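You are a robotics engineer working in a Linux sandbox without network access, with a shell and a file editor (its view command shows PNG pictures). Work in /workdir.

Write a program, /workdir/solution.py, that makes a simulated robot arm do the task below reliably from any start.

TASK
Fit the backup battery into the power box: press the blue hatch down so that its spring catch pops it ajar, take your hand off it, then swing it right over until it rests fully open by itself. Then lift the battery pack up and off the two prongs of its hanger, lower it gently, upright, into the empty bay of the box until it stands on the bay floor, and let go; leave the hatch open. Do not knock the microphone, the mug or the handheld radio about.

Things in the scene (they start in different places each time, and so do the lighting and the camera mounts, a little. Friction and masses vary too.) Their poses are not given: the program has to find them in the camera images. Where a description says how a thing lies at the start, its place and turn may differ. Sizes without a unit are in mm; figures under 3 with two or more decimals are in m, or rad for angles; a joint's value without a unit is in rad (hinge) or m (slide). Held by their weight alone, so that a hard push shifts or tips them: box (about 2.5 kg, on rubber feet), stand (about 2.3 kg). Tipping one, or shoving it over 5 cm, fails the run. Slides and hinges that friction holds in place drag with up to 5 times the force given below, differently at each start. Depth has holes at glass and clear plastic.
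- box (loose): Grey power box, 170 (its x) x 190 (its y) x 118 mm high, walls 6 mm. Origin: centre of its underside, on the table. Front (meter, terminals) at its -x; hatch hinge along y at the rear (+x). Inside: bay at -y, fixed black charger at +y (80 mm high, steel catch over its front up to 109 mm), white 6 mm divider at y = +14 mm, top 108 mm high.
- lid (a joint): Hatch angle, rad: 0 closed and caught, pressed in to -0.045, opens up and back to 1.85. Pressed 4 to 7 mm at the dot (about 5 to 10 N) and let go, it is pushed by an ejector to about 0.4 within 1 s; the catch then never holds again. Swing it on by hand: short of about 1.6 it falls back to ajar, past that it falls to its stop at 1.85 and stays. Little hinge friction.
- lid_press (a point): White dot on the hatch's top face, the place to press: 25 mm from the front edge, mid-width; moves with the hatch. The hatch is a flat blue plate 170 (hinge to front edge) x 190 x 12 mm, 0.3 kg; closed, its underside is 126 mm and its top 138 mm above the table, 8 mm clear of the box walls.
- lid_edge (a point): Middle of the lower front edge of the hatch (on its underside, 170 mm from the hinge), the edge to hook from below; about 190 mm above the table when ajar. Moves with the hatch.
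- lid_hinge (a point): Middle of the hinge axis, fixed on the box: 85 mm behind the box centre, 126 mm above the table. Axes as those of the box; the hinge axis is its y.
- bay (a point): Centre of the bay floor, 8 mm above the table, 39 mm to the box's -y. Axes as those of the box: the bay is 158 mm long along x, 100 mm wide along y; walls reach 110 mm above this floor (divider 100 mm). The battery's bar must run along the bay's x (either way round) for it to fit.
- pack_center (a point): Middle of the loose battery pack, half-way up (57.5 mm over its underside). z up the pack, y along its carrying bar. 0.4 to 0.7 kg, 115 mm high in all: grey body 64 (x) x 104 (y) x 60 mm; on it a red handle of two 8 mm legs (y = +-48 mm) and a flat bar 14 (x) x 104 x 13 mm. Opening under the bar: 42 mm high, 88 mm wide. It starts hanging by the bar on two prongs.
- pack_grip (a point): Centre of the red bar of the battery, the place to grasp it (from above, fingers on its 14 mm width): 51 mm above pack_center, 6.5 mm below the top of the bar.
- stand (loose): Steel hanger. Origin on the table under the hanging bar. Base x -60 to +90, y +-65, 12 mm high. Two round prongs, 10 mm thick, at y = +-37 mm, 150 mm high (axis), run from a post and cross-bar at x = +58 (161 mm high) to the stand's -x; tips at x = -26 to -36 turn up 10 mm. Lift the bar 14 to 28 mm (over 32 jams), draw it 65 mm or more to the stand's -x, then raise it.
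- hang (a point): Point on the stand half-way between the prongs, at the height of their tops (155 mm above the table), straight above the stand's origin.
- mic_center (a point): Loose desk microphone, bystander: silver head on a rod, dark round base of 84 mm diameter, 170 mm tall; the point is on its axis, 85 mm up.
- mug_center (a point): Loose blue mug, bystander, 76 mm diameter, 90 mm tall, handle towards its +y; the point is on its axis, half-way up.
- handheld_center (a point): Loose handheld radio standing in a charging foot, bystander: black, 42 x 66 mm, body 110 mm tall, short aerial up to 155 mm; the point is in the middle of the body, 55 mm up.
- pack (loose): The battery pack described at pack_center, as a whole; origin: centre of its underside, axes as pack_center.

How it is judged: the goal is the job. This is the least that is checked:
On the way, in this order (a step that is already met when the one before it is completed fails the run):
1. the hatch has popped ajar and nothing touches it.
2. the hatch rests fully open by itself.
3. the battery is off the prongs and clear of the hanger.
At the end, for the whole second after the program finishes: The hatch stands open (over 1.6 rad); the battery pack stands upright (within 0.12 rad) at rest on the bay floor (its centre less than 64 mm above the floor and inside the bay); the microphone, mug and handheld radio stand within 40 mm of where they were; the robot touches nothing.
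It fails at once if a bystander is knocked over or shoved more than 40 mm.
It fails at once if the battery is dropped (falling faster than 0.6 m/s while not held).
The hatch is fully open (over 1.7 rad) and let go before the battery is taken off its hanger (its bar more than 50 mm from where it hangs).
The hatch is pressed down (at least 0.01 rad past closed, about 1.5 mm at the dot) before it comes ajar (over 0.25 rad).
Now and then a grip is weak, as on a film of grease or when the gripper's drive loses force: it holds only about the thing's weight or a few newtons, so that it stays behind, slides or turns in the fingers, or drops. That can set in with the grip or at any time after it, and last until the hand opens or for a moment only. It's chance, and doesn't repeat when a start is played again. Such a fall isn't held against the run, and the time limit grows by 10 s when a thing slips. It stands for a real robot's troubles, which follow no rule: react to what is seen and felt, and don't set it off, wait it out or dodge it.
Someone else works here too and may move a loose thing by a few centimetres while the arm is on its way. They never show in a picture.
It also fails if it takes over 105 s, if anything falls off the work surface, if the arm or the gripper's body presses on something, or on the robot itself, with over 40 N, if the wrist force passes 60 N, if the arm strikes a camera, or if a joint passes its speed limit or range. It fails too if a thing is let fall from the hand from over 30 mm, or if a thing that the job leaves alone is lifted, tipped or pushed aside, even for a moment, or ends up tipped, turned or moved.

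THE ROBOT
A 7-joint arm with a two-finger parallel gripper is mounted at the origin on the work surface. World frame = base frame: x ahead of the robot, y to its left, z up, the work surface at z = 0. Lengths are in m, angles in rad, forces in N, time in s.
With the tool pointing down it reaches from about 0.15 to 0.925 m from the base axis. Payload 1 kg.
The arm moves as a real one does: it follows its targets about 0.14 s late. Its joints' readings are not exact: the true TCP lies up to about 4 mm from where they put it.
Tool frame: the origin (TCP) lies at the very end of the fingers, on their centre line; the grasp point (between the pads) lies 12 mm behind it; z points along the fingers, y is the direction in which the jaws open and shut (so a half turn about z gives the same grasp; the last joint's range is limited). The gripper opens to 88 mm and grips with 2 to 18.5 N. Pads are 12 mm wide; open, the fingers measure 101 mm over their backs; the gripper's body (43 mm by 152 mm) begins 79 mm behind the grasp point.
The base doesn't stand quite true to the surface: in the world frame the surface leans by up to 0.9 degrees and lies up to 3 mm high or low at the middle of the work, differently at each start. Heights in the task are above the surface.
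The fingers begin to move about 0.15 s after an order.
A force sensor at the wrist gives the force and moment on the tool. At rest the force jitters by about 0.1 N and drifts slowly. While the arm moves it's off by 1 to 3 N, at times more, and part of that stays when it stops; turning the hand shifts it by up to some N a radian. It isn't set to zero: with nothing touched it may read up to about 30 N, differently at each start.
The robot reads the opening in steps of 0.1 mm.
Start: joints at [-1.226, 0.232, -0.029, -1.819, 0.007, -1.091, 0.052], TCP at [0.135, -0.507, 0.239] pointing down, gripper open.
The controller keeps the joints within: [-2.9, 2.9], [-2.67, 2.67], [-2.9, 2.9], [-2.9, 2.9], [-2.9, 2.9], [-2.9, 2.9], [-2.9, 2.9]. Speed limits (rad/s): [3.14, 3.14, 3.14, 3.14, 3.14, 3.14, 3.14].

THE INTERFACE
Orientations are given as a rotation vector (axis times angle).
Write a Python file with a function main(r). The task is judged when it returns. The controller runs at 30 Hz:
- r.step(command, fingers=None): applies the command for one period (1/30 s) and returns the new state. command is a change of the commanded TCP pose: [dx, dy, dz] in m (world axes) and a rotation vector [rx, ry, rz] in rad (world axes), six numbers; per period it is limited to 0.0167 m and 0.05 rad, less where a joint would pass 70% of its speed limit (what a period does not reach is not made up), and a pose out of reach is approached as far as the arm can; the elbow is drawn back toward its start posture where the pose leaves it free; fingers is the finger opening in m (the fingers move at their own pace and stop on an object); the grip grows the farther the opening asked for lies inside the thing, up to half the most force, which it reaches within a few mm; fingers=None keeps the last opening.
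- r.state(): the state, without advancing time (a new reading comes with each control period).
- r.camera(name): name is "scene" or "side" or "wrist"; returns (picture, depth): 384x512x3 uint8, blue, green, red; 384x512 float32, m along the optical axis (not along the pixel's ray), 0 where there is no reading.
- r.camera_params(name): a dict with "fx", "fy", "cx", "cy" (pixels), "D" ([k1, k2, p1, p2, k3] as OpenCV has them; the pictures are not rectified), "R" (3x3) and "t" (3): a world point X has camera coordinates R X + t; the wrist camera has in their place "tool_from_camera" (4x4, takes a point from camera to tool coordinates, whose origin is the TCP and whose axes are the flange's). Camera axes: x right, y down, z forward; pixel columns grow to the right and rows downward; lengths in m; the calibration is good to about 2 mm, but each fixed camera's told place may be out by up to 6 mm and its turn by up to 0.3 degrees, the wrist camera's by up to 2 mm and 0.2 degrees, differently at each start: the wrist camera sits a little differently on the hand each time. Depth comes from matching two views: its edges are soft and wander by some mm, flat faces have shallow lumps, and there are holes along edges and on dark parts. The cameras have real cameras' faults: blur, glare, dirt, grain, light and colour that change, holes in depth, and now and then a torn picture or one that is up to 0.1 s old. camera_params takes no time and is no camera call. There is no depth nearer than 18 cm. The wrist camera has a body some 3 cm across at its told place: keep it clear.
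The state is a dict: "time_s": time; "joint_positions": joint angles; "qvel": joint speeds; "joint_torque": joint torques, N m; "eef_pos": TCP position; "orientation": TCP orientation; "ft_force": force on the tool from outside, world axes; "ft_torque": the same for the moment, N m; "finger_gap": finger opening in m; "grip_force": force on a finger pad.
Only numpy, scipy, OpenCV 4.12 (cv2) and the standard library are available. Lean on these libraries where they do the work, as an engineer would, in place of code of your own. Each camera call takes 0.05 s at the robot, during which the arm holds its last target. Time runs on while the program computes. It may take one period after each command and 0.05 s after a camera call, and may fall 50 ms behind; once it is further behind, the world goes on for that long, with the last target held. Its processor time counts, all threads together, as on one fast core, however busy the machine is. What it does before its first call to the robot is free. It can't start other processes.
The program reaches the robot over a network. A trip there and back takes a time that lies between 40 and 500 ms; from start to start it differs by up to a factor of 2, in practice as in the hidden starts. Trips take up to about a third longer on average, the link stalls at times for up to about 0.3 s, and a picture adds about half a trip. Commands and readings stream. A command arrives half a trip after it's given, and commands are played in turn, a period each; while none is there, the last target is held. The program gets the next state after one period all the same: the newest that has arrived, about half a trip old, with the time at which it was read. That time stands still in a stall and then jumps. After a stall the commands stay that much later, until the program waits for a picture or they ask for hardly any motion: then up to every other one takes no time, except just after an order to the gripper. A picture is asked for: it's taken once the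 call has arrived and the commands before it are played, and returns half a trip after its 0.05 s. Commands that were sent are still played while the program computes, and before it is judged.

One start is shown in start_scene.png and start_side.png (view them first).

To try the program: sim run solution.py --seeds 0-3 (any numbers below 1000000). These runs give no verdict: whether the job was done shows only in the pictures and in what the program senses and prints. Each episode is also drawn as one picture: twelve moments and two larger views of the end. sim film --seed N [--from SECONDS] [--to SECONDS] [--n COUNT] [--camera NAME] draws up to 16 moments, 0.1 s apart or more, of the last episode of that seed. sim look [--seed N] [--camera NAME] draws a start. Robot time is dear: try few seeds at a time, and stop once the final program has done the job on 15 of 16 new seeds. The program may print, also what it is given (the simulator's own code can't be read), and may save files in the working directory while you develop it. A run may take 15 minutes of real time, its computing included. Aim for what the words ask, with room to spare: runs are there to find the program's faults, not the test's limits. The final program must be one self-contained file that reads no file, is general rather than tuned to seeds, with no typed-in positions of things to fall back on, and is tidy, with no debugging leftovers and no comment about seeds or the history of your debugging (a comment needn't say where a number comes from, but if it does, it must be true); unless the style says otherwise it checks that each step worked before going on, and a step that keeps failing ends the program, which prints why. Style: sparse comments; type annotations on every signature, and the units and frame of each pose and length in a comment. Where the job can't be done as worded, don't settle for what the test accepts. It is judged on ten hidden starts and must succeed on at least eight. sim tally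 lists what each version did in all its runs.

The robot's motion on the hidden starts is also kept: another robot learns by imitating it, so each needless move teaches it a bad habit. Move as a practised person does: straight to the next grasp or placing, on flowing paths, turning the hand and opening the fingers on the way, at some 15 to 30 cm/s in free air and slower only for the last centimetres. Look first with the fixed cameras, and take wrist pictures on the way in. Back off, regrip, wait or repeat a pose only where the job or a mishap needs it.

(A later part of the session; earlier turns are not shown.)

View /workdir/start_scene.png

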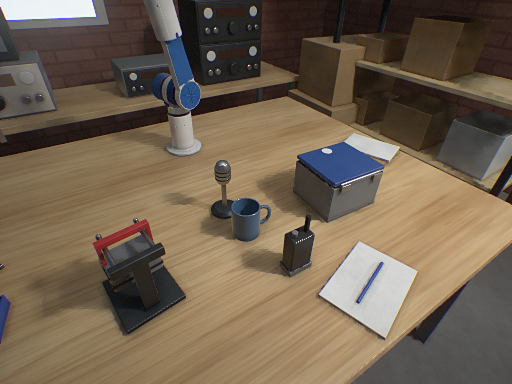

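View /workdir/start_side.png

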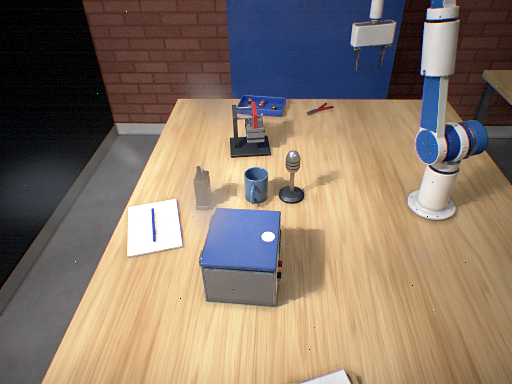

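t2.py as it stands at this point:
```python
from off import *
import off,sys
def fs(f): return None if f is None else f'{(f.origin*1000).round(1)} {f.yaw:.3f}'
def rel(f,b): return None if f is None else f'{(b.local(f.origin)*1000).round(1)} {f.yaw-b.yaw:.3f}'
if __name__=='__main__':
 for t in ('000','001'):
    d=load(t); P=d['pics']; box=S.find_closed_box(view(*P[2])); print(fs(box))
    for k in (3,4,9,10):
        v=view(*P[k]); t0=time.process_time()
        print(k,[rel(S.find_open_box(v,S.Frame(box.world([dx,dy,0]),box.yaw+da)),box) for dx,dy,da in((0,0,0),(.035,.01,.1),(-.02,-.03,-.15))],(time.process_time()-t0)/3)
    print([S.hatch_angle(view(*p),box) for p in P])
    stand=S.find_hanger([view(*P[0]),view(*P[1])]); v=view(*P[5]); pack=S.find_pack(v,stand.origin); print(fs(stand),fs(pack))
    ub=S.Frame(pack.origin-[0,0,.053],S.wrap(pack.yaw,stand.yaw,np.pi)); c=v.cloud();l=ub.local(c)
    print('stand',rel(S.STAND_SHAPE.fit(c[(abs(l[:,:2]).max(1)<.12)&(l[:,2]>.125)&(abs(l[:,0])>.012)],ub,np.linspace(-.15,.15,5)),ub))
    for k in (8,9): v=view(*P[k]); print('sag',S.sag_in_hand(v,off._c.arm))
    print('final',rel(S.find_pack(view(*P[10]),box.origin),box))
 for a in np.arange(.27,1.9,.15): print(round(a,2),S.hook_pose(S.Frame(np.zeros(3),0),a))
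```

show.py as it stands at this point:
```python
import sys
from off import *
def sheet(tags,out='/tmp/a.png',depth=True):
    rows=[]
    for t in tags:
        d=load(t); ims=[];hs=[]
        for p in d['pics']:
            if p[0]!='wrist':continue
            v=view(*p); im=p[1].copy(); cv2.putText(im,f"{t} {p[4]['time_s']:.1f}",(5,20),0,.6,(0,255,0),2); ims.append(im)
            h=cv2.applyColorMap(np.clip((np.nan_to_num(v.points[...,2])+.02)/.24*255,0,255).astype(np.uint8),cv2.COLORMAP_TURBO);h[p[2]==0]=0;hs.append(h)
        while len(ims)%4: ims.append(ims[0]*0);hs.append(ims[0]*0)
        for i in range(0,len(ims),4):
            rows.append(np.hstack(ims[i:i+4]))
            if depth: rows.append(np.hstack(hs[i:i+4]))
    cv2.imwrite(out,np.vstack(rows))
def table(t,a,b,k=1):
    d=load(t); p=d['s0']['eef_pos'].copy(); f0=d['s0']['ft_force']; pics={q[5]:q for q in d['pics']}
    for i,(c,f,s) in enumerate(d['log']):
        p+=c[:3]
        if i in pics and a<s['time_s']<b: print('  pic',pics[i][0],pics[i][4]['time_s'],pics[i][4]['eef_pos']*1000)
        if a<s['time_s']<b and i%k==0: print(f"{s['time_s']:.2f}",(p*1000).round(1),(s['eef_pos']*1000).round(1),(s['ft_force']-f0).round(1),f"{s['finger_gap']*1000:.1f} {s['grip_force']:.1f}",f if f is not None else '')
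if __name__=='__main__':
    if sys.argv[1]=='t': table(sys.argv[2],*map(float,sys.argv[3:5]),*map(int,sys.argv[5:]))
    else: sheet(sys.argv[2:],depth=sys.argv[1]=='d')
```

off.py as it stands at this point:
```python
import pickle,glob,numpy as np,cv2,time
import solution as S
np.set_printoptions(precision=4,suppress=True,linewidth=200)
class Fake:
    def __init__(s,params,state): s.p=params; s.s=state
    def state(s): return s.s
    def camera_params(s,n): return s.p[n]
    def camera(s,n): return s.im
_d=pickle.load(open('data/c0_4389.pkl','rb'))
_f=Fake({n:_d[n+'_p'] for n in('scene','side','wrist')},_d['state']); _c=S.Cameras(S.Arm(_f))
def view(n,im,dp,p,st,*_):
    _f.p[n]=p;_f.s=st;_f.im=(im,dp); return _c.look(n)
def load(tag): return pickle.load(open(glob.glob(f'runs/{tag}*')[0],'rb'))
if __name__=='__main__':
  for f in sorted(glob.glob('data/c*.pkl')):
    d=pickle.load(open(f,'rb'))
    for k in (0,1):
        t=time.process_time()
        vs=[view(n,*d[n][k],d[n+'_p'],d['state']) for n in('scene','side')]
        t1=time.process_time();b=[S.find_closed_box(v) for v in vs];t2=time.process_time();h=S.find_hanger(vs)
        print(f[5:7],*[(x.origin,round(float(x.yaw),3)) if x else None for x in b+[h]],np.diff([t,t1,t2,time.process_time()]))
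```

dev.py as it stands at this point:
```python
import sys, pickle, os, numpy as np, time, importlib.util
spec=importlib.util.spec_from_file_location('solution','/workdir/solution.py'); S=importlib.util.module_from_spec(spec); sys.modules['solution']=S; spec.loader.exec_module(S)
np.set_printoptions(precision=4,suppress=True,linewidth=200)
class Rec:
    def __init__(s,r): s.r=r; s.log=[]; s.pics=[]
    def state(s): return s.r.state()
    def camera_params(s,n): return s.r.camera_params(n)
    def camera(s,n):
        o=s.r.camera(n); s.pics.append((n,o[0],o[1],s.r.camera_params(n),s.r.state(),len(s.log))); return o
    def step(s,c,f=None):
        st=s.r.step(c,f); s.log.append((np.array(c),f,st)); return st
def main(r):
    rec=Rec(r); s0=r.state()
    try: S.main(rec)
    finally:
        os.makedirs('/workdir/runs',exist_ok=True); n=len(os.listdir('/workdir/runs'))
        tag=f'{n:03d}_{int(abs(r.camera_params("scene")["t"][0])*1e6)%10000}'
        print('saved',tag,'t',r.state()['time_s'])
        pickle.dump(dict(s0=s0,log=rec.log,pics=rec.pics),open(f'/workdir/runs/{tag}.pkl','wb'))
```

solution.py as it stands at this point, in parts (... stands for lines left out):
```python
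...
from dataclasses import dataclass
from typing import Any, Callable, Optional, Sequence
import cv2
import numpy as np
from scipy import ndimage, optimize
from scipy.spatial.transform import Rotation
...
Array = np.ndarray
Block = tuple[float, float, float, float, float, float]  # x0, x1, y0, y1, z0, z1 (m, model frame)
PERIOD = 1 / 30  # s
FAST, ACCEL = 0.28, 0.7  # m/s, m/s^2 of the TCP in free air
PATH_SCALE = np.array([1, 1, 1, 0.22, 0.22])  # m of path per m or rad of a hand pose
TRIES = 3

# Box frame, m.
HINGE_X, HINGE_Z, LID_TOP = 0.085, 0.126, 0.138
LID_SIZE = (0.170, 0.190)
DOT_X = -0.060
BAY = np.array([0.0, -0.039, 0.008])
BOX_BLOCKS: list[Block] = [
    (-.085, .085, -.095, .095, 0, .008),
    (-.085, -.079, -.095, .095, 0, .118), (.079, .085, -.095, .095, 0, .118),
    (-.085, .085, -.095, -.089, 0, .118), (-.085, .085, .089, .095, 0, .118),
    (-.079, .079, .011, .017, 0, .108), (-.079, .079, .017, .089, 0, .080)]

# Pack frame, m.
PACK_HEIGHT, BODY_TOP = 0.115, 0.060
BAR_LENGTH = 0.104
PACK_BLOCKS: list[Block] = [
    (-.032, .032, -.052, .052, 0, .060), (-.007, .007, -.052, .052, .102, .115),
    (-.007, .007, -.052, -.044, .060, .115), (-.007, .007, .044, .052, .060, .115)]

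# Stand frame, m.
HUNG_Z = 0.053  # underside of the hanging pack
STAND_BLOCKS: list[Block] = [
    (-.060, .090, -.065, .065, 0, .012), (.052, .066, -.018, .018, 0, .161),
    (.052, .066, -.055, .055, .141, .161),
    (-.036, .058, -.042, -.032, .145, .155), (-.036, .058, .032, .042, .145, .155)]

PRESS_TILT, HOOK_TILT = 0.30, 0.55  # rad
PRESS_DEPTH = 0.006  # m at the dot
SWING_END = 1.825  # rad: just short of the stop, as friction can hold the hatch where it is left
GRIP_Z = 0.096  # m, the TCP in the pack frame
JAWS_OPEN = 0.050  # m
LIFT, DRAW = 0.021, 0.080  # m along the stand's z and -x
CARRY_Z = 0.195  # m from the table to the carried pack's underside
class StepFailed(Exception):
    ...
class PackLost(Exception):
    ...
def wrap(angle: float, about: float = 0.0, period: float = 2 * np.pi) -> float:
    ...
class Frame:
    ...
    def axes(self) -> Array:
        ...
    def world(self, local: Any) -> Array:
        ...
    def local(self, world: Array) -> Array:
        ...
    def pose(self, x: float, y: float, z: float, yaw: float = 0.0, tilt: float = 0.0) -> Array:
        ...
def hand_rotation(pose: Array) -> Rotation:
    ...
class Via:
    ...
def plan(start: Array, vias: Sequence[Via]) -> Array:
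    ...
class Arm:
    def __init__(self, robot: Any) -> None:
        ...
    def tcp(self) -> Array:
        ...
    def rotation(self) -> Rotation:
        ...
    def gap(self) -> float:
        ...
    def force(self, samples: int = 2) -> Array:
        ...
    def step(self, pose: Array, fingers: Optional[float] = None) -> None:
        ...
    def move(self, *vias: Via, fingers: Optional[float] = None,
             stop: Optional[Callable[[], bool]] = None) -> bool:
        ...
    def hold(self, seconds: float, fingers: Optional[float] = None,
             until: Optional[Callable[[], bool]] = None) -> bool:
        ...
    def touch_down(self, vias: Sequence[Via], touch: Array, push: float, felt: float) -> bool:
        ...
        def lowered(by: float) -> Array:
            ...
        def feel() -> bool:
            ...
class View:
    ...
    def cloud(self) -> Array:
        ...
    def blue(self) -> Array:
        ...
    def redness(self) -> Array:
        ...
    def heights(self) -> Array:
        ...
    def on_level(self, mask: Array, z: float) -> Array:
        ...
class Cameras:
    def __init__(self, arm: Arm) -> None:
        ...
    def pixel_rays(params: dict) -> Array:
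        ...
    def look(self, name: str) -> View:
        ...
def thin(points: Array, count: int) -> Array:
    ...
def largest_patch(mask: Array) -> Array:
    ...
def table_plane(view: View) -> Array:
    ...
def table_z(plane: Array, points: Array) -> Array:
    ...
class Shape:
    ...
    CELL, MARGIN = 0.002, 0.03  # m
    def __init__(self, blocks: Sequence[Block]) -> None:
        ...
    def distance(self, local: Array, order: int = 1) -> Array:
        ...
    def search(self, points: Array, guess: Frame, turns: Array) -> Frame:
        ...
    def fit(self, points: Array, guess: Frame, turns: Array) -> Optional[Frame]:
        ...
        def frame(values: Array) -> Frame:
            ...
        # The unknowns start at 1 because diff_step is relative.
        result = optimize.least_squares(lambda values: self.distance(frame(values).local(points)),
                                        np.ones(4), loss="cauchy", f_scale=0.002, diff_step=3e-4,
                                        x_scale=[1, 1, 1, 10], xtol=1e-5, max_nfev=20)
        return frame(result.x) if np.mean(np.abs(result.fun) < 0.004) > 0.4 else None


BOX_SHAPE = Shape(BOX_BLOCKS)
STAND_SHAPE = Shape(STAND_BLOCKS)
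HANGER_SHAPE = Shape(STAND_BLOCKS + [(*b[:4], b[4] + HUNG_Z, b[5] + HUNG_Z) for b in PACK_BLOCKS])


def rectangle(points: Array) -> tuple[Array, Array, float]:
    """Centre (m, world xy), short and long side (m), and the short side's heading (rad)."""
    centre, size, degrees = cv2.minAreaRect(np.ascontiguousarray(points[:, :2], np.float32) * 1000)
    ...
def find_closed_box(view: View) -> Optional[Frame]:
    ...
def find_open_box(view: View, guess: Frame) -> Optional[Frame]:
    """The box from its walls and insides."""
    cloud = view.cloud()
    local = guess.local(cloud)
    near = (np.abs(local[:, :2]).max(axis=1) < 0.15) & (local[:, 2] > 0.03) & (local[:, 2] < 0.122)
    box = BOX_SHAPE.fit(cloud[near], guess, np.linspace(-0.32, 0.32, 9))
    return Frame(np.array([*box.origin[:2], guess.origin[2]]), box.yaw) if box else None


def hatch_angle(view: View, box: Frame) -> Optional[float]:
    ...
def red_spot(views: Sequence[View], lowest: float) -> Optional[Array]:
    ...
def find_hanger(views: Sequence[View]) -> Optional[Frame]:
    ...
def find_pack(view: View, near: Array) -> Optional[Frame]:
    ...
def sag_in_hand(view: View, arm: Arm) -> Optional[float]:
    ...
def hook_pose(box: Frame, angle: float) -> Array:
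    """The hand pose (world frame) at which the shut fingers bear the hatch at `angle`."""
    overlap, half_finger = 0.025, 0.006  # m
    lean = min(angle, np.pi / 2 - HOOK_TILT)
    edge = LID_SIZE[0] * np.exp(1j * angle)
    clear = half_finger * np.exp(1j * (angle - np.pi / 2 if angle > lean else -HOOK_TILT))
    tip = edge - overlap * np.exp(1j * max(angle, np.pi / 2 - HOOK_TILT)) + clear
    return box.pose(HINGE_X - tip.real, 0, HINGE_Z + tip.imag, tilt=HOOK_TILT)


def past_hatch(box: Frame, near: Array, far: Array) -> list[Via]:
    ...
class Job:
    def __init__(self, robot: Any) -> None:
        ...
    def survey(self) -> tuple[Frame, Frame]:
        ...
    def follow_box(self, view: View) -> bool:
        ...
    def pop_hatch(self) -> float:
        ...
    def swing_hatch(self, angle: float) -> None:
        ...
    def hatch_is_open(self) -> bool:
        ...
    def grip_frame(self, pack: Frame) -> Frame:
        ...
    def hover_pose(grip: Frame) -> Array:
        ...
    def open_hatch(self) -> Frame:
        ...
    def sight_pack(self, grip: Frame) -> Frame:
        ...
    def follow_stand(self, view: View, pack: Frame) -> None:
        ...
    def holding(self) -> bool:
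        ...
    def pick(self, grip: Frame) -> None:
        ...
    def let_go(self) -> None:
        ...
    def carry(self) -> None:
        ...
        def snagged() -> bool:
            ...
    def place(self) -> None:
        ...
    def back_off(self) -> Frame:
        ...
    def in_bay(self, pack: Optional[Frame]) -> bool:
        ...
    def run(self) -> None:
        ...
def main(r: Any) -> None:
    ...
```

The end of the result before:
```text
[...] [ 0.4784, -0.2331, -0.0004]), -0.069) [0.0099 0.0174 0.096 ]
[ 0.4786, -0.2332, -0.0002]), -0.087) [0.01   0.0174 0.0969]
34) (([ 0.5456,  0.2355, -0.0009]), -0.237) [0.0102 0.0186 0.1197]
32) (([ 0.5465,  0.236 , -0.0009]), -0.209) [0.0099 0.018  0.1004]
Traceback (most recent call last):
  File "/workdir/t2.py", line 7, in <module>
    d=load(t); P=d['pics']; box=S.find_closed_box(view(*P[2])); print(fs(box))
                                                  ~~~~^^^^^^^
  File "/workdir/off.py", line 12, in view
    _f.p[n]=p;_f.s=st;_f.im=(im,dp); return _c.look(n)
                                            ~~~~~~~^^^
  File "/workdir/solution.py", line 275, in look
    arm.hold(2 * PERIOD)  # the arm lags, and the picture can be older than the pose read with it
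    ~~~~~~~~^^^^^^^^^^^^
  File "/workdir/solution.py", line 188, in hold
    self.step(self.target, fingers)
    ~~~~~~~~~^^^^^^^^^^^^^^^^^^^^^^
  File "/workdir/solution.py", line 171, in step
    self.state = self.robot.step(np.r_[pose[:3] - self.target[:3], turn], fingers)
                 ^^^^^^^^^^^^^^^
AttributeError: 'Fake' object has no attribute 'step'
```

```bash
cd /workdir; sed -i 's/    def state(s): return s.s/&\n    def step(s,*a): return s.s/' off.py; python3 t2.py
```

```text
[ 591.1 -234.    -1. ] 0.314
3 ['[-10.1   0.1   0. ] -0.023', '[-10.    5.5   0. ] -0.022', '[-10.1   0.1   0. ] -0.022'] 0.022533393666666512
4 ['[-9.5 -0.7  0. ] -0.024', '[-9.5 -0.7  0. ] -0.024', '[-9.5 -0.7  0. ] -0.024'] 0.022100939333333496
9 ['[-1.3 -1.5  0. ] -0.020', '[-6.1 -1.4  0. ] -0.015', '[-6.2 -1.5  0. ] -0.016'] 0.020438910666666626
10 ['[-12.   -0.8   0. ] -0.021', '[-11.9  -0.9   0. ] -0.021', '[-12.   -0.8   0. ] -0.021'] 0.024705155333333433
[0.009609200991690159, 0.013459265232086182, 0.020188340917229652, 0.38015854358673096, 0.3941280245780945, None, 1.7393113692575177, None, None, None, -0.3026723265647888]
[548.3 203.7  -0.4] -0.059 [536.  206.9  50.4] 3.037
stand [12.  -2.3 -0.8] 0.002
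sag -0.0018230158408423583
sag -0.0017897595110581734
final [ -4.2 -40.4  10.6] 1.583
[ 519.7 -350.3   -0.5] -0.270
3 ['[-6.7 -0.2  0. ] -0.009', '[-6.6  5.1  0. ] -0.009', '[-9.3  2.   0. ] 0.032'] 0.02096671266666661
4 ['[-10.7  -1.2   0. ] -0.011', '[-5.3 -1.2  0. ] -0.013', '[-10.7  -1.1   0. ] -0.011'] 0.022912880333333458
9 ['[-1.6 -1.7  0. ] -0.005', '[-1.6 -1.7  0. ] -0.004', '[-1.6 -1.7  0. ] -0.005'] 0.020622595999999938
10 ['[-8.6 -1.5  0. ] -0.009', '[-8.6 -1.4  0. ] -0.009', '[-8.6 -1.5  0. ] -0.009'] 0.023795705000000094
[0.007545986212790012, -0.030516168102622032, 0.01230984553694725, 0.370223730802536, 0.38430577516555786, None, 1.723626049357005, 1.7488739808374127, None, None, -0.31725412607192993]
[592.7 328.4  -0.9] 0.425 [585.7 330.1  56.1] 0.471
stand [ 8.3 -0.4  0.2] -0.035
sag -0.0013528556458785
sag -0.0009027725831886393
final [  1.  -40.9  10.3] 1.570
0.27 [-0.0709  0.      0.1469  0.      0.55  ]
0.42 [-0.0623  0.      0.1709  0.      0.55  ]
0.57 [-0.0502  0.      0.1933  0.      0.55  ]
0.72 [-0.0349  0.      0.2136  0.      0.55  ]
0.87 [-0.0167  0.      0.2315  0.      0.55  ]
1.02 [0.004  0.     0.2464 0.     0.55  ]
1.17 [0.0229 0.     0.2572 0.     0.55  ]
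1.32 [0.0432 0.     0.265  0.     0.55  ]
1.47 [0.0644 0.     0.2697 0.     0.55  ]
1.62 [0.0861 0.     0.2711 0.     0.55  ]
1.77 [0.1078 0.     0.2693 0.     0.55  ]
```

```bash
cd /workdir; cat > t3.py <<'E'
from off import *
def plot(L,C,blocks,ax,lim,s=2200):
    a,b=ax; W=int(.26*s); im=np.full((W,W,3),255,np.uint8)
    f=lambda u,v:((u+.13)*s,W-(v-lim)*s)
    u,v=f(L[:,a],L[:,b]); m=(u>0)&(u<W-1)&(v>0)&(v<W-1)
    col=cv2.applyColorMap(np.clip(L[:,2]/.2*255,0,255).astype(np.uint8)[:,None],cv2.COLORMAP_TURBO)[:,0]
    im[v[m].astype(int),u[m].astype(int)]=col[m]
    for B in blocks:
        B=np.reshape(B,(3,2)); cv2.rectangle(im,np.int32(f(B[a,0],B[b,0])),np.int32(f(B[a,1],B[b,1])),(0,0,0),1)
    return im
d=load('000');P=d['pics'];box=S.find_closed_box(view(*P[2]))
cols=[]
for k in (4,9,10,5):
    v=view(*P[k]);X=v.points.reshape(-1,3);X=X[np.isfinite(X[:,2])]
    fr,bl=box,S.BOX_BLOCKS
    if k==5: p=S.find_pack(v,v.eye); fr=S.Frame(p.origin-[0,0,.053],S.wrap(p.yaw,0,np.pi)); bl=S.STAND_BLOCKS
    L=fr.local(X);L=L[(L[:,2]>.006)&(L[:,2]<.2)&(abs(L[:,:2]).max(1)<.13)]
    cols.append(np.vstack([plot(L[L[:,2]<(.125 if k!=5 else 1)],0,bl,(0,1),-.13),plot(L[abs(L[:,1])<.07],0,bl,(0,2),-.02)[100:]]))
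cv2.imwrite('/tmp/a.png',np.hstack(cols))
E
python3 t3.py
```

View /tmp/a.png

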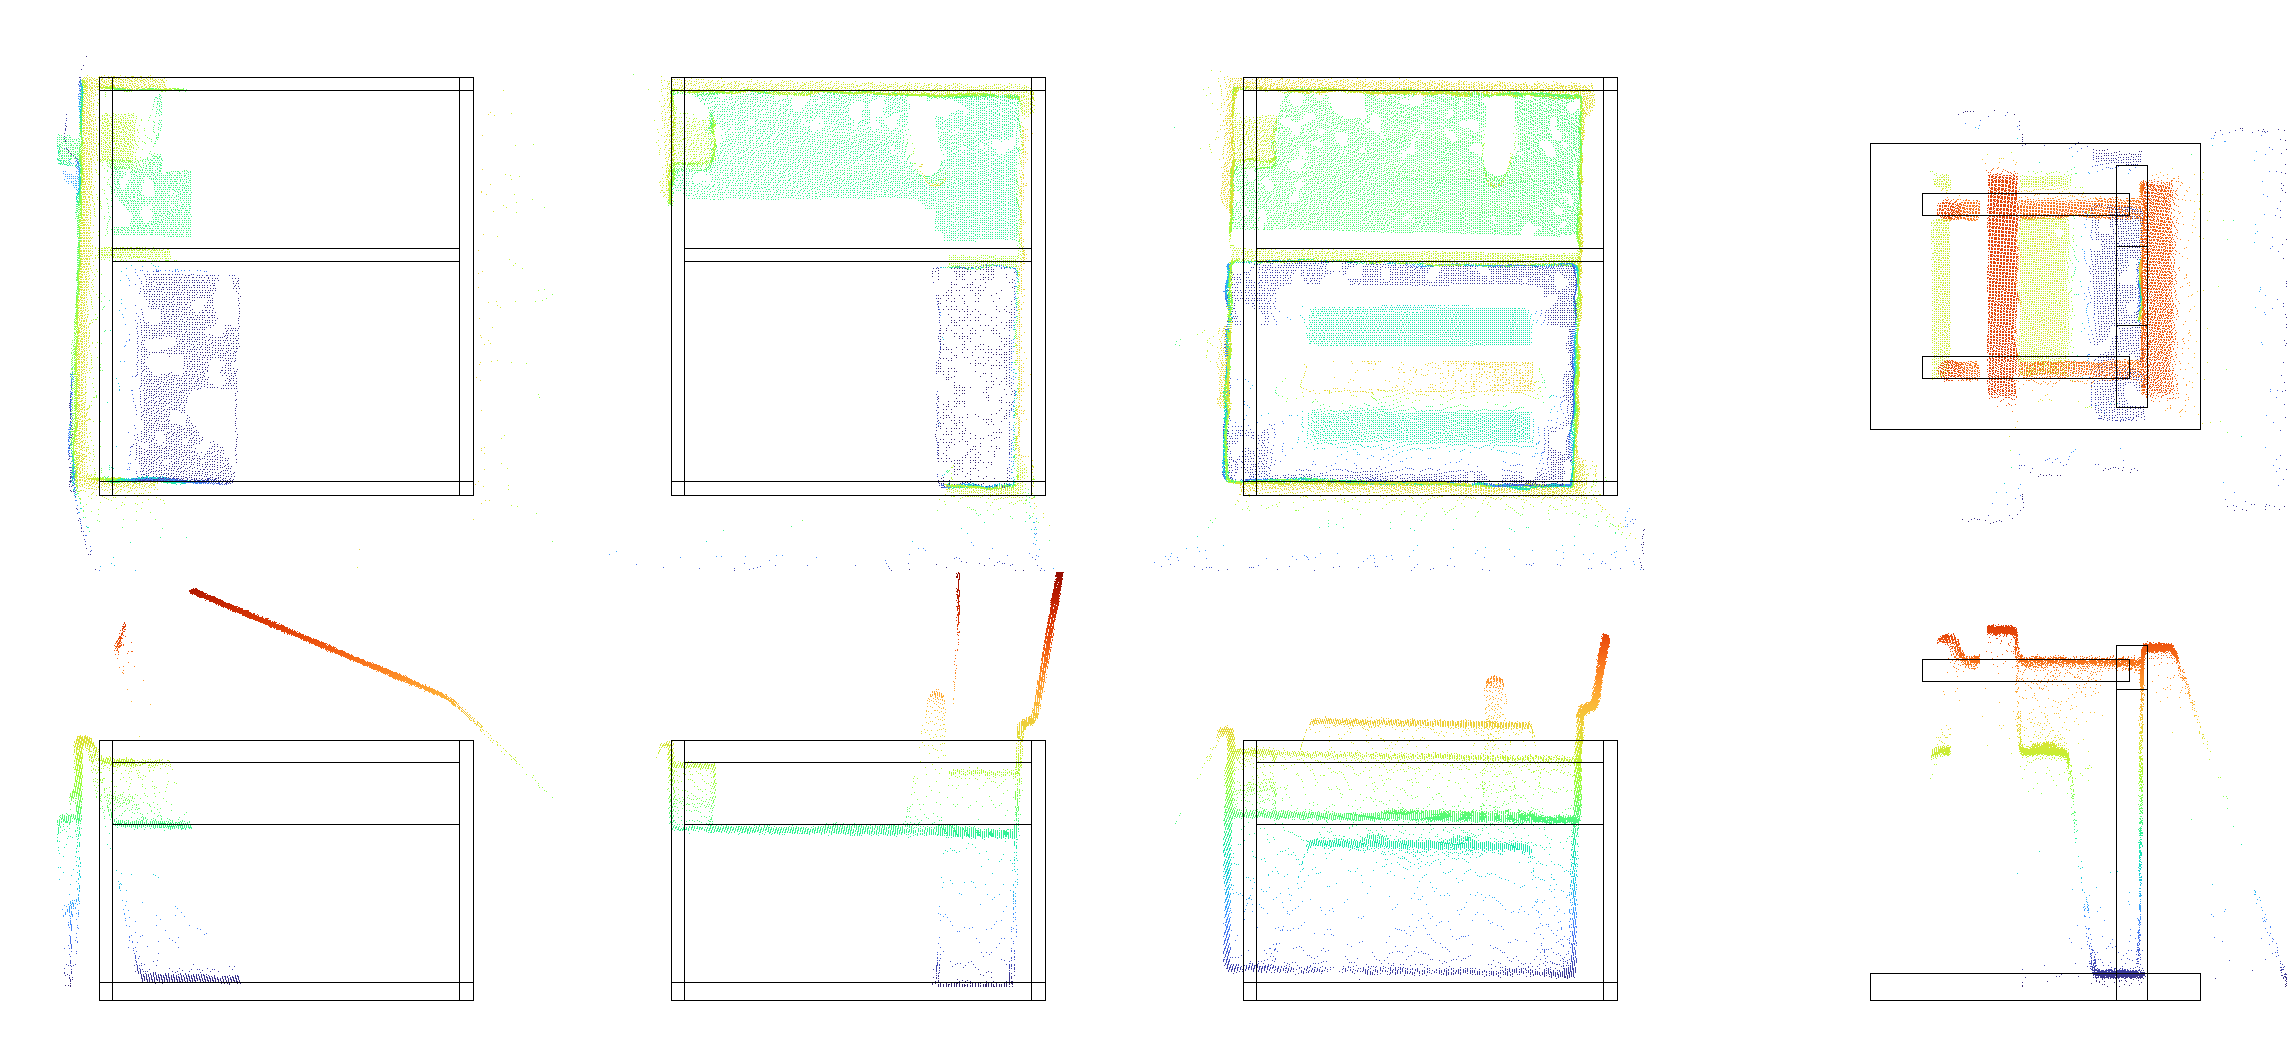

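```bash
cd /workdir; cat > ed.py <<'E'
s=open('solution.py').read()
def rep(a,b):
    global s
    assert s.count(a)==1,(s.count(a),a)
    s=s.replace(a,b)
def save(): open('solution.py','w').write(s)
E
cat > edit.py <<'E'
from ed import *
rep('''BOX_BLOCKS: list[Block] = [
    (-.085, .085, -.095, .095, 0, .008),
    (-.085, -.079, -.095, .095, 0, .118), (.079, .085, -.095, .095, 0, .118),
    (-.085, .085, -.095, -.089, 0, .118), (-.085, .085, .089, .095, 0, .118),
    (-.079, .079, .011, .017, 0, .108), (-.079, .079, .017, .089, 0, .080)]
''','''# Walls are thickened on their unseen side so that a fit cannot settle on the wrong face.
BOX_BLOCKS: list[Block] = [
    (-.085, .085, -.095, .095, 0, .008), (.079, .099, -.095, .095, 0, .118),
    (-.085, .085, -.109, -.089, 0, .118), (-.085, .085, .089, .109, 0, .118),
    (-.079, .079, .011, .024, 0, .108), (-.079, .079, .017, .089, 0, .080)]
FRONT_FROM_OUTSIDE: Block = (-.085, -.068, -.095, .095, 0, .118)
FRONT_FROM_INSIDE: Block = (-.099, -.079, -.095, .095, 0, .118)
''')
rep('''(.052, .066, -.018, .018, 0, .161),
    (.052, .066, -.055, .055, .141, .161),''','''(.058, .074, -.016, .016, 0, .161),
    (.058, .074, -.049, .049, .139, .161),''')
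rep("BOX_SHAPE = Shape(BOX_BLOCKS)\n","BOX_FROM_FRONT = Shape(BOX_BLOCKS + [FRONT_FROM_OUTSIDE])\nBOX_FROM_ABOVE = Shape(BOX_BLOCKS + [FRONT_FROM_INSIDE])\n")
rep("    box = BOX_SHAPE.fit(","    shape = BOX_FROM_FRONT if guess.local(view.eye)[0] < -HINGE_X else BOX_FROM_ABOVE\n    box = shape.fit(")
rep('''    lean = min(angle, np.pi / 2 - HOOK_TILT)
    edge = LID_SIZE[0] * np.exp(1j * angle)
    clear = half_finger * np.exp(1j * (angle - np.pi / 2 if angle > lean else -HOOK_TILT))
    tip = edge - overlap * np.exp(1j * max(angle, np.pi / 2 - HOOK_TILT)) + clear
''','''    # The edge rides on the fingers' side until the hatch is steeper than they are, then on their tips.
    slope = max(angle, np.pi / 2 - HOOK_TILT)
    tip = LID_SIZE[0] * np.exp(1j * angle) - (overlap + 1j * half_finger) * np.exp(1j * slope)
''')
save()
E
python3 edit.py; python3 t2.py | grep -E "^[0-9]+ \[|stand"
python3 - <<'E'
s=open('/workdir/dev.py').read()
s=s.replace("class Rec:","""def fmt(x):
    if isinstance(x,S.Frame): return f'{(x.origin*1000).round(1)} {x.yaw:.3f}'
    return f'{x:.4f}' if isinstance(x,float) else str(x)
NOW=[None]
def trace(name):
    f=getattr(S,name)
    def g(*a,**k):
        o=f(*a,**k); print(f'{NOW[0].state()["time_s"]:.1f}',name,fmt(o)); return o
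    setattr(S,name,g)
for n in 'find_closed_box find_open_box hatch_angle find_hanger find_pack sag_in_hand'.split(): trace(n)
class Rec:""").replace("    rec=Rec(r);","    NOW[0]=r; rec=Rec(r);")
open('/workdir/dev.py','w').write(s)
E
sim run dev.py --seeds 2-5
```

```text
3 ['[-10.4   0.2   0. ] -0.019', '[-18.5  -4.1   0. ] -0.127', '[-10.4   0.2   0. ] -0.019'] 0.02392772800000002
4 ['[-9.7 -0.6  0. ] -0.021', '[-17.9  -4.9   0. ] -0.129', '[-9.7 -0.6  0. ] -0.021'] 0.023302200666666845
9 ['[-6.1 -1.4  0. ] -0.015', '[-6.1 -1.5  0. ] -0.015', '[-6.2 -1.5  0. ] -0.016'] 0.02350696433333314
10 ['[-11.9  -0.8   0. ] -0.022', '[-12.   -0.8   0. ] -0.022', '[-11.9  -0.8   0. ] -0.022'] 0.02561373033333325
stand [ 5.9 -2.3 -0.8] 0.003
3 ['[-6.9 -0.1  0. ] -0.007', '[-6.9 -0.2  0. ] -0.007', '[-6.9 -0.1  0. ] -0.007'] 0.023697219000000064
4 ['[-5.6 -1.2  0. ] -0.011', '[-5.5 -1.2  0. ] -0.011', '[-5.6 -1.2  0. ] -0.011'] 0.023212612333333382
9 ['[-1.5 -1.7  0. ] -0.005', '[-1.5 -1.7  0. ] -0.005', '[-1.5 -1.7  0. ] -0.005'] 0.024979121666666753
10 ['[-8.6 -1.5  0. ] -0.009', '[-8.6 -1.5  0. ] -0.010', '[-8.6 -1.5  0. ] -0.010'] 0.02704550266666672
stand [ 2.1 -0.4  0.1] -0.035
seed 2: ran (40.1 s, 0.19 s of it while the program computed)
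  peaks (forces smoothed over 0.04 s; joint_speed as a share of its limit): {'wrist_N': 12.14, 'joint_speed': 0.45}; upsets: ['box was moved 19 mm at 5.4 s']
  printed:
    0.5 find_closed_box [514.7 270.1   3. ] -0.227
    0.6 find_hanger [ 458.6 -143.6    0.3] -0.104
    4.6 find_closed_box [522.6 258.5   2.7] -0.250
    7.8 hatch_angle 0.0122
    8.1 hatch_angle 0.0151
    8.5 hatch_angle 0.0163
    The hatch has not popped.
    9.7 find_closed_box [537.3 247.4   2.9] -0.253
    12.6 hatch_angle 0.0139
    13.0 hatch_angle 0.0190
    13.3 hatch_angle 0.0170
    The hatch has not popped.
    14.5 find_closed_box [536.4 249.4   2.8] -0.248
    17.4 hatch_angle 0.0149
    17.8 hatch_angle 0.0167
    18.1 hatch_angle 0.0178
    The hatch has not popped.
    19.4 find_closed_box [537.  249.3   3.6] -0.248
    22.4 hatch_angle 0.3757
    22.4 find_open_box [536.8 252.3   3.6] -0.257
    27.6 hatch_angle 1.8053
    27.9 find_pack [ 461.6 -147.9   50.5] 3.042
    30.4 sag_in_hand 0.0002
    34.5 find_open_box [537.4 250.7   3.6] -0.251
    34.5 sag_in_hand 0.0003
    38.4 find_pack [527.3 209.5   9.9] 1.334
    38.7 hatch_angle 1.8103
    Done: the battery stands in the bay and the hatch is open.
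    saved 005_5611 t 38.6667
seed 3: ran (23.43 s, 0.15 s of it while the program computed)
  peaks (forces smoothed over 0.04 s; joint_speed as a share of its limit): {'wrist_N': 5.89, 'joint_speed': 0.48}; upsets: ['box was moved 25 mm at 2.5 s']
  printed:
    0.6 find_closed_box [ 454.4 -202.6   -4.7] 0.049
    0.7 find_hanger [474.1 139.8   0. ] -0.305
    3.3 find_closed_box [ 442.4 -186.4   -4.7] 0.056
    6.5 hatch_angle 0.0024
    6.8 hatch_angle 0.0058
    7.2 hatch_angle 0.0055
    The hatch has not popped.
    8.5 find_closed_box [ 442.7 -185.7   -4.5] 0.064
    11.5 hatch_angle 0.0032
    11.8 hatch_angle 0.0053
    12.2 hatch_angle 0.0043
    The hatch has not popped.
    13.4 find_closed_box [ 442.7 -185.4   -4.4] 0.071
    16.4 hatch_angle 0.0032
    16.8 hatch_angle 0.0051
    17.1 hatch_angle 0.0045
    The hatch has not popped.
    18.3 find_closed_box [ 442.9 -185.8   -4.3] 0.059
    21.3 hatch_angle 0.0032
    21.7 hatch_angle 0.0062
    22.1 hatch_angle 0.0054
    The hatch has not popped.
    Stopped: the hatch could not be found and popped ajar.
    saved 003_3869 t 22.05
seed 4: ran (25.56 s, 0.12 s of it while the program computed)
  peaks (forces smoothed over 0.04 s; joint_speed as a share of its limit): {'wrist_N': 10.39, 'joint_speed': 0.39}
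  printed:
    0.5 find_closed_box [522.6 357.2   5.7] 0.119
    0.6 find_hanger [ 517.2 -133.3    0.1] 0.436
    5.1 find_closed_box [530.8 341.6  -0.5] 0.105
    7.9 hatch_angle 0.3894
    7.9 find_open_box [525.9 343.5  -0.5] 0.098
    13.2 hatch_angle 1.8730
    13.5 find_pack [ 518.7 -136.4   52.9] 0.446
    15.9 sag_in_hand -0.0001
    20.1 find_open_box [525.9 343.2  -0.5] 0.096
    20.1 sag_in_hand -0.0000
    23.9 find_pack [534.8 300.9   7.2] 1.691
    24.2 hatch_angle 1.8707
    Done: the battery stands in the bay and the hatch is open.
    saved 002_3483 t 24.1917
seed 5: ran (31.88 s, 0.13 s of it while the program computed)
  peaks (forces smoothed over 0.04 s; joint_speed as a share of its limit): {'wrist_N': 13.13, 'joint_speed': 0.41}
  printed:
    0.4 find_closed_box [ 550.1 -280.5   -0.8] -0.132
    0.5 find_hanger [548.5 212.   -0.9] -0.574
    3.0 find_closed_box [ 551.6 -286.8   -6. ] -0.132
    5.9 hatch_angle 0.0181
    6.1 hatch_angle 0.0223
    6.4 hatch_angle 0.0211
    The hatch has not popped.
    7.5 find_closed_box [ 550.6 -286.5   -5.7] -0.135
    10.1 hatch_angle 0.0186
    10.4 hatch_angle 0.0214
    10.7 hatch_angle 0.0241
    The hatch has not popped.
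    11.8 find_closed_box [ 550.5 -286.4   -5.5] -0.131
    14.5 hatch_angle 0.3800
    14.5 find_open_box [ 548.6 -283.9   -5.5] -0.136
    19.6 hatch_angle 1.8190
    19.9 find_pack [551.1 209.9  51.9] 2.536
    22.2 sag_in_hand -0.0008
    26.7 find_open_box [ 550.  -284.3   -5.5] -0.134
    26.7 sag_in_hand -0.0007
    30.3 find_pack [ 547.8 -327.2    0.8] 1.455
    30.5 hatch_angle 1.8227
    Done: the battery stands in the bay and the hatch is open.
    saved 004_5416 t 30.5333
seed 2 drawn, picture: /workdir/pics/film_14_2.png
seed 3 drawn, picture: /workdir/pics/film_14_3.png
seed 4 drawn, picture: /workdir/pics/film_14_4.png
seed 5 drawn, picture: /workdir/pics/film_14_5.png
4 run
```

```bash
cd /workdir; python3 show.py t 003 3.9 5.8 1; echo;  python3 show.py t 005 4.4 7 2; echo; python3 show.py t 002 7.9 11 2
```

```text
3.91 [ 382.5 -190.1  157.1] [ 381.8 -201.8  218.6] [-1.9  0.9  0.1] 0.4 0.0 
3.94 [ 382.5 -189.9  152.8] [ 382.1 -200.4  212.3] [-2.3  0.9  0.4] 0.4 0.0 
3.98 [ 382.5 -189.8  149.3] [ 382.3 -198.8  205.4] [-2.2 -1.   0.6] 0.4 0.0 
4.01 [ 382.5 -189.8  146.6] [ 382.6 -197.2  198.2] [-1.8 -0.7  0.1] 0.4 0.0 
4.04 [ 382.5 -189.8  144.6] [ 382.7 -195.6  190.7] [-1.5 -0.7 -0.5] 0.4 0.0 
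4.08 [ 382.5 -189.8  143.1] [ 382.7 -194.2  183.3] [-2.6 -0.2 -0.6] 0.4 0.0 
4.11 [ 382.5 -189.8  142. ] [ 382.7 -192.9  176.3] [-1.7 -0.  -0.5] 0.4 0.0 
4.14 [ 382.5 -189.8  141.1] [ 382.7 -191.9  169.8] [-1.5 -0.1 -1.8] 0.4 0.0 
4.17 [ 382.5 -189.8  140.2] [ 382.6 -191.2  164. ] [-1.5  0.5 -1.1] 0.4 0.0 
4.21 [ 382.5 -189.8  139.4] [ 382.5 -190.7  158.8] [-0.9  0.4 -0.9] 0.4 0.0 
4.24 [ 382.5 -189.8  138.6] [ 382.5 -190.3  154.5] [-1.5  0.1 -1.2] 0.4 0.0 
4.28 [ 382.5 -189.8  137.7] [ 382.4 -190.2  150.9] [-1.4  0.1 -0.8] 0.4 0.0 
4.31 [ 382.5 -189.8  136.9] [ 382.4 -190.1  148. ] [-2.  -0.3 -0.8] 0.4 0.0 
4.34 [ 382.5 -189.8  136.1] [ 382.5 -190.1  145.8] [-2.5 -0.6 -1.1] 0.4 0.0 
4.38 [ 382.5 -189.8  135.2] [ 382.6 -190.2  144.2] [-2.2 -0.4 -0.5] 0.4 0.0 
4.41 [ 382.5 -189.8  134.4] [ 382.7 -190.3  142.9] [-2.3  0.1 -0.7] 0.4 0.0 
4.44 [ 382.5 -189.8  133.6] [ 382.8 -190.4  142. ] [-2.5 -0.  -0.4] 0.4 0.0 
4.47 [ 382.5 -189.8  132.7] [ 382.9 -190.4  141.1] [-2.4  0.3 -0.1] 0.4 0.0 
4.51 [ 382.5 -189.8  131.9] [ 382.9 -190.5  140.3] [-2.3  0.1 -0.4] 0.4 0.0 
4.54 [ 382.5 -189.8  131.1] [ 383.  -190.5  139.5] [-2.6  0.3 -0.5] 0.4 0.0 
4.58 [ 382.5 -189.8  130.4] [ 383.  -190.5  138.7] [-2.4  0.3 -0.4] 0.4 0.0 
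4.61 [ 382.5 -189.8  129.8] [ 382.9 -190.5  137.8] [-2.1  0.1 -0.4] 0.4 0.0 
4.64 [ 382.5 -189.8  129.2] [ 382.9 -190.5  137. ] [-2.6  0.5 -0.5] 0.4 0.0 
4.67 [ 382.5 -189.8  128.8] [ 382.9 -190.5  136.1] [-2.4  0.2 -0.5] 0.4 0.0 
4.71 [ 382.5 -189.8  128.6] [ 382.8 -190.5  135.2] [-2.1  0.4 -0.7] 0.4 0.0 
4.74 [ 382.5 -189.8  128.4] [ 382.8 -190.4  134.3] [-2.3  0.2 -0.7] 0.4 0.0 
4.78 [ 382.5 -189.8  128.3] [ 382.8 -190.4  133.4] [-2.7  0.2 -0.6] 0.4 0.2 
4.81 [ 382.5 -189.8  128.3] [ 382.8 -190.5  132.8] [-3.4  0.8  2.5] 0.4 1.6 
4.84 [ 382.5 -189.8  127.8] [ 382.8 -190.5  132.1] [-3.9  1.2  2.4] 0.4 1.6 
4.88 [ 382.5 -189.8  127.4] [ 382.8 -190.5  131.4] [-3.6  1.3  2.5] 0.4 1.6 
4.91 [ 382.5 -189.8  127.1] [ 382.7 -190.5  130.8] [-4.   1.2  2.4] 0.4 1.6 
4.94 [ 382.5 -189.8  126.8] [ 382.7 -190.5  130.3] [-4.5  0.9  4.2] 0.4 2.6 
4.97 [ 382.5 -189.8  126.4] [ 382.7 -190.5  129.9] [-4.8  1.1  4.5] 0.4 2.6 
5.01 [ 382.5 -189.8  126.2] [ 382.7 -190.5  129.6] [-4.7  0.9  4.4] 0.4 2.6 
5.04 [ 382.5 -189.8  126.1] [ 382.7 -190.5  129.4] [-4.5  1.   4.3] 0.4 2.6 
5.08 [ 382.5 -189.8  126.1] [ 382.7 -190.5  129.2] [-4.2  0.6  4.5] 0.4 2.6 
5.11 [ 382.5 -189.8  126.1] [ 382.6 -190.5  128.9] [-4.6  0.5  4.6] 0.4 2.7 
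5.14 [ 382.5 -189.8  126.1] [ 382.6 -190.5  128.6] [-4.6  0.9  4.7] 0.4 2.7 
5.17 [ 382.5 -189.8  126.1] [ 382.6 -190.5  128.3] [-4.7  0.8  4.4] 0.4 2.7 
5.21 [ 382.4 -189.8  126.5] [ 382.6 -190.5  128. ] [-4.9  0.9  4.3] 0.4 2.7 
5.24 [ 382.2 -189.8  127.1] [ 382.6 -190.5  127.7] [-4.5  0.9  4.6] 0.4 2.7 
5.28 [ 381.9 -189.8  128.2] [ 382.6 -190.5  127.4] [-4.5  1.2  4.2] 0.4 2.7 
5.31 [ 381.3 -189.9  129.9] [ 382.5 -190.5  127.2] [-4.4  1.   4.2] 0.4 2.6 
5.34 [ 380.6 -189.9  132.2] [ 382.5 -190.5  127. ] [-4.5  1.   4.2] 0.4 2.6 
5.38 [ 379.6 -190.   135.3] [ 382.5 -190.5  126.9] [-4.2  0.7  4.1] 0.4 2.6 
5.41 [ 378.4 -190.   139. ] [ 382.5 -190.5  126.8] [-3.8  0.7  4.1] 0.4 2.5 
5.44 [ 377.  -190.1  143.4] [ 382.5 -190.5  126.9] [-3.5  0.5  4. ] 0.4 2.3 
5.47 [ 375.4 -190.2  148.4] [ 382.4 -190.5  126.9] [-3.2  0.3  3.2] 0.4 2.2 
5.51 [ 373.4 -190.3  153.7] [ 382.4 -190.4  127. ] [-2.3  0.1  1.8] 0.4 1.4 
5.54 [ 371.1 -190.4  159. ] [ 382.3 -190.4  127.4] [-1.2 -0.1 -0.4] 0.4 0.5 
5.58 [ 368.3 -190.6  163.9] [ 382.2 -190.4  128.5] [-0.9 -0.4  0.1] 0.4 0.4 
5.61 [ 364.8 -190.8  168.1] [ 382.  -190.1  130.3] [-0.9 -0.5 -0. ] 0.4 0.4 
5.64 [ 360.7 -191.   171.4] [ 381.3 -189.9  132.7] [-1.1 -0.5 -0.2] 0.4 0.3 
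5.67 [ 356.1 -191.3  173.7] [ 380.1 -189.5  135.6] [-1.6 -0.2 -0.4] 0.4 0.0 
5.71 [ 351.2 -191.5  175.4] [ 378.6 -189.3  139.1] [-2.4  1.   0.5] 0.4 0.0 
5.74 [ 346.3 -191.8  176.6] [ 376.9 -189.3  143.2] [-2.4  0.7 -0.4] 0.4 0.0 
5.78 [ 341.6 -192.1  177.5] [ 375.2 -189.4  147.8] [-1.3 -0.4 -0.9] 0.4 0.0 

  pic wrist 4.625 [440.6141 286.0379 251.6448]
4.66 [441.7 286.9 250.5] [440.8 286.  251.6] [-0.4  2.2  0.7] 0.4 0.0 
4.72 [442.3 286.5 248.7] [441.  286.2 251.6] [-0.2  2.   0.7] 0.4 0.0 
4.79 [443.6 285.7 244.4] [441.1 286.4 251.5] [-0.2  2.3  0.5] 0.4 0.0 
4.86 [445.9 284.4 237.1] [441.3 286.4 251.4] [0.1 2.1 0.3] 0.4 0.0 
4.92 [449.  282.5 226.9] [441.5 286.2 250.9] [-0.6  1.9  0.5] 0.4 0.0 
4.99 [453.1 280.1 213.7] [442.5 285.9 249.4] [-0.9  1.9 -0.2] 0.4 0.0 
5.06 [457.6 277.4 198.7] [444.6 285.9 246.5] [-0.8  2.   0.4] 0.4 0.0 
5.12 [461.3 275.2 183.9] [447.  285.  240.2] [-0.4  1.3  0.4] 0.4 0.0 
5.19 [463.5 273.9 171.3] [449.7 283.1 230.3] [-0.2  2.  -0.3] 0.4 0.0 
5.26 [464.3 273.4 161.5] [453.3 280.7 217.8] [0.2 2.4 1.2] 0.4 0.0 
5.33 [464.5 273.3 154.9] [457.3 278.  203.6] [ 0.2  2.5 -0.1] 0.4 0.0 
5.39 [464.5 273.3 151. ] [460.7 275.5 188.9] [-0.8  3.4 -0.3] 0.4 0.0 
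5.46 [464.5 273.3 148.8] [462.9 273.6 175.6] [-0.7  1.5 -0.2] 0.4 0.0 
5.53 [464.5 273.3 147.1] [463.9 272.6 164.8] [-1.7  2.1  0.1] 0.4 0.0 
5.59 [464.5 273.3 145.5] [464.3 272.4 157.2] [-1.1  2.9  0.2] 0.4 0.0 
5.66 [464.5 273.3 143.8] [464.4 272.5 152.6] [-0.5  2.  -0.2] 0.4 0.0 
5.72 [464.5 273.3 142.1] [464.5 272.8 150.1] [-0.1  1.8  0.8] 0.4 0.0 
5.79 [464.5 273.3 140.5] [464.7 273.1 148.4] [-0.3  2.3  0.3] 0.4 0.0 
5.86 [464.5 273.3 138.8] [464.7 273.1 146.8] [-0.7  1.4  0.7] 0.4 0.0 
5.92 [464.5 273.3 137.4] [464.7 273.1 145.2] [-1.   1.7  0.8] 0.4 0.0 
5.99 [464.5 273.3 136.4] [464.7 272.9 143.4] [-0.5  2.2  0.4] 0.4 0.0 
6.06 [464.5 273.3 135.9] [464.7 272.8 141.6] [-0.7  1.9  0.9] 0.4 0.0 
6.12 [464.5 273.3 135.7] [464.6 272.8 140. ] [-0.8  2.2  3.2] 0.4 1.3 
6.19 [464.5 273.3 134.9] [464.5 272.8 138.5] [-0.7  2.3  3. ] 0.4 1.3 
6.26 [464.5 273.3 134.1] [464.4 272.8 137.4] [-0.5  1.7  3.7] 0.4 1.6 
6.33 [464.5 273.3 133.4] [464.5 272.9 137. ] [-1.2  1.6  4.5] 0.4 2.1 
6.39 [464.5 273.3 133.2] [464.5 272.9 136.5] [-1.6  1.7  4.4] 0.4 2.2 
6.46 [464.5 273.3 133.2] [464.4 272.9 135.8] [-2.   1.8  4.9] 0.4 2.2 
6.53 [464.4 273.3 133.6] [464.4 272.9 135. ] [-2.   1.4  4.6] 0.4 2.2 
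6.59 [463.8 273.5 135.3] [464.4 272.9 134.2] [-2.1  1.9  4.7] 0.4 2.2 
6.66 [462.6 273.8 139.4] [464.4 272.9 133.8] [-2.2  1.8  4.6] 0.4 2.2 
6.72 [460.5 274.3 146.1] [464.4 272.9 133.6] [-2.1  2.2  4.3] 0.4 2.1 
6.79 [457.6 275.1 155.6] [464.3 272.8 133.9] [-0.5  2.4  2.3] 0.4 1.0 
6.86 [453.5 276.1 166.2] [464.  272.8 134.5] [1.2 2.3 1.6] 0.4 0.6 
6.92 [447.5 277.7 175.4] [463.4 272.8 137.8] [0.9 1.7 1.8] 0.4 0.4 
6.99 [439.1 279.8 181.1] [461.7 273.2 144.2] [-0.3  1.1  0.4] 0.4 0.0 

  pic wrist 7.9083 [413.4393 328.7255 184.9998]
7.94 [413.9 329.3 184.2] [413.5 328.7 185.1] [ 4.3 -1.1  0.3] 0.4 0.0 
8.01 [415.5 329.5 183.1] [413.6 328.6 185.1] [ 4.3 -1.1  0.3] 0.4 0.0 
8.07 [419.3 329.9 180.7] [413.7 328.6 185.2] [ 4.3 -1.2  0.1] 0.4 0.0 
8.14 [425.7 330.6 176.6] [413.7 328.6 185.2] [ 4.5 -1.3  0.4] 0.4 0.0 
8.21 [433.5 331.4 171.5] [414.1 328.4 184.9] [ 4.5 -1.3  0.3] 0.4 0.0 
8.28 [441.8 332.3 166.1] [415.9 328.4 183.6] [ 4.  -1.   0.6] 0.4 0.0 
8.34 [449.7 333.1 160.9] [420.  329.  181.2] [ 3.5 -1.1  0.6] 0.4 0.0 
8.41 [456.5 333.8 157.5] [425.8 330.4 177.3] [ 2.5 -1.5  0.4] 0.4 0.0 
8.47 [461.5 334.3 157.5] [433.1 331.7 172.3] [ 3.4 -1.   0.7] 0.4 0.0 
8.54 [465.  334.7 161. ] [441.1 332.4 166.8] [ 2.7 -1.3  0.1] 0.4 0.0 
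8.61 [467.7 335.  166.7] [448.8 332.9 161.7] [ 3.9 -2.1 -0.2] 0.4 0.0 
8.68 [470.6 335.3 173.4] [455.4 333.  158.4] [ 4.5 -1.8 -0. ] 0.4 0.0 
8.74 [474.5 335.7 181. ] [460.5 333.2 158.3] [ 4.  -1.6 -0.5] 0.4 0.0 
8.81 [479.4 336.2 189.6] [464.4 333.8 161.3] [ 4.1 -1.3  0.2] 0.4 0.0 
8.88 [485.8 336.9 199.1] [466.7 333.8 165.1] [-0.6 -1.1  0.2] 0.4 1.9 
8.94 [493.5 337.7 209.2] [469.3 334.1 171. ] [ 0.8 -0.8 -0.8] 0.4 1.7 
9.01 [502.3 338.6 219. ] [473.2 334.5 178.5] [-0.2 -1.7 -0. ] 0.4 1.8 
9.07 [511.8 339.6 228.2] [477.7 334.9 186.1] [-0.3 -1.2  0.9] 0.4 1.7 
9.14 [522.1 340.7 236.6] [484.8 335.7 196.7] [ 0.5 -2.7  2.1] 0.4 1.6 
9.21 [532.9 341.8 244.3] [492.7 336.4 206.8] [ 0.6 -1.5  1.8] 0.4 1.4 
9.28 [544.2 343.  251.2] [501.7 337.3 216.7] [ 2.3 -2.7  0.6] 0.4 1.2 
9.33 [556.  344.3 257.2] [510.2 338.  225.2] [ 3.9 -0.8 -1. ] 0.4 0.8 
9.41 [568.3 345.6 262.1] [521.9 338.9 235.3] [ 3.7 -0.4 -1.6] 0.4 0.8 
9.47 [581.  346.9 265.9] [532.6 339.8 243.1] [ 4.5 -0.5 -1.4] 0.4 1.2 
9.54 [593.8 348.2 268.5] [543.6 340.8 249.6] [ 3.1 -1.7 -1. ] 0.4 1.0 
9.61 [605.7 349.5 269.9] [555.3 341.8 255.4] [ 3.5 -2.4 -2.2] 0.4 0.9 
9.68 [615.8 350.6 270.3] [567.6 343.  260.5] [ 3.1 -2.1 -0.7] 0.4 0.8 
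9.74 [624.  351.4 270. ] [580.4 344.3 264.5] [ 3.  -2.6 -0.2] 0.4 0.7 
9.81 [630.6 352.1 269.5] [593.1 345.7 267.4] [ 3.6 -2.6 -0.5] 0.4 0.6 
9.88 [635.8 352.7 268.9] [604.9 346.9 269.2] [ 2.4 -2.4  0.1] 0.4 0.5 
9.94 [640.2 353.1 268.2] [615.3 348.  270. ] [ 3.9 -2.   0.2] 0.4 0.3 
10.01 [643.5 353.5 267.7] [623.8 348.9 270.2] [ 3.4 -2.1  0.5] 0.4 0.2 
10.07 [645.4 353.7 267.4] [630.5 350.  270. ] [ 3.3 -2.1  0.2] 0.4 0.1 
10.14 [645.8 353.7 267.3] [635.7 351.5 269.6] [ 4.1 -1.5  0.6] 0.4 0.1 
10.21 [645.5 353.7 267.4] [639.6 353.1 269.1] [ 4.6 -0.7  0.7] 0.4 0.0 0.05
10.28 [643.6 353.5 267.5] [642.5 354.3 268.6] [ 3.8 -1.4  0.3] 0.4 0.0 
10.34 [639.2 353.  268. ] [644.5 354.  268.2] [ 3.9 -1.7  0.1] 0.4 0.0 
10.41 [631.8 352.2 268.8] [645.7 352.9 268. ] [ 3.6 -1.6  0. ] 0.4 0.0 
10.47 [621.4 351.2 269.9] [645.5 352.2 267.9] [ 3.8 -1.8  0.6] 0.7 0.0 
10.54 [608.1 349.6 271.3] [643.8 352.3 267.8] [ 3.9 -1.5  0.3] 8.0 0.0 
10.60 [592.5 346.9 272.8] [640.1 352.3 268.1] [ 4.3 -1.8 -0.2] 17.8 0.0 
10.68 [575.9 342.2 274.2] [631.7 351.4 268.9] [ 3.9 -1.4  0.9] 31.5 0.0 
10.74 [560.3 334.9 275.1] [621.4 349.5 270.2] [ 4.  -2.9 -0.3] 43.4 0.0 
10.81 [546.9 324.9 275.3] [608.4 346.9 271.8] [ 4.8 -2.3 -0.3] 48.4 0.0 
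10.88 [536.4 312.5 275. ] [593.  344.3 273.6] [ 3.7 -1.3  0. ] 49.6 0.0 
10.94 [529.1 298.4 274. ] [577.1 339.9 275.1] [ 4.9 -0.9  0.8] 49.9 0.0
```

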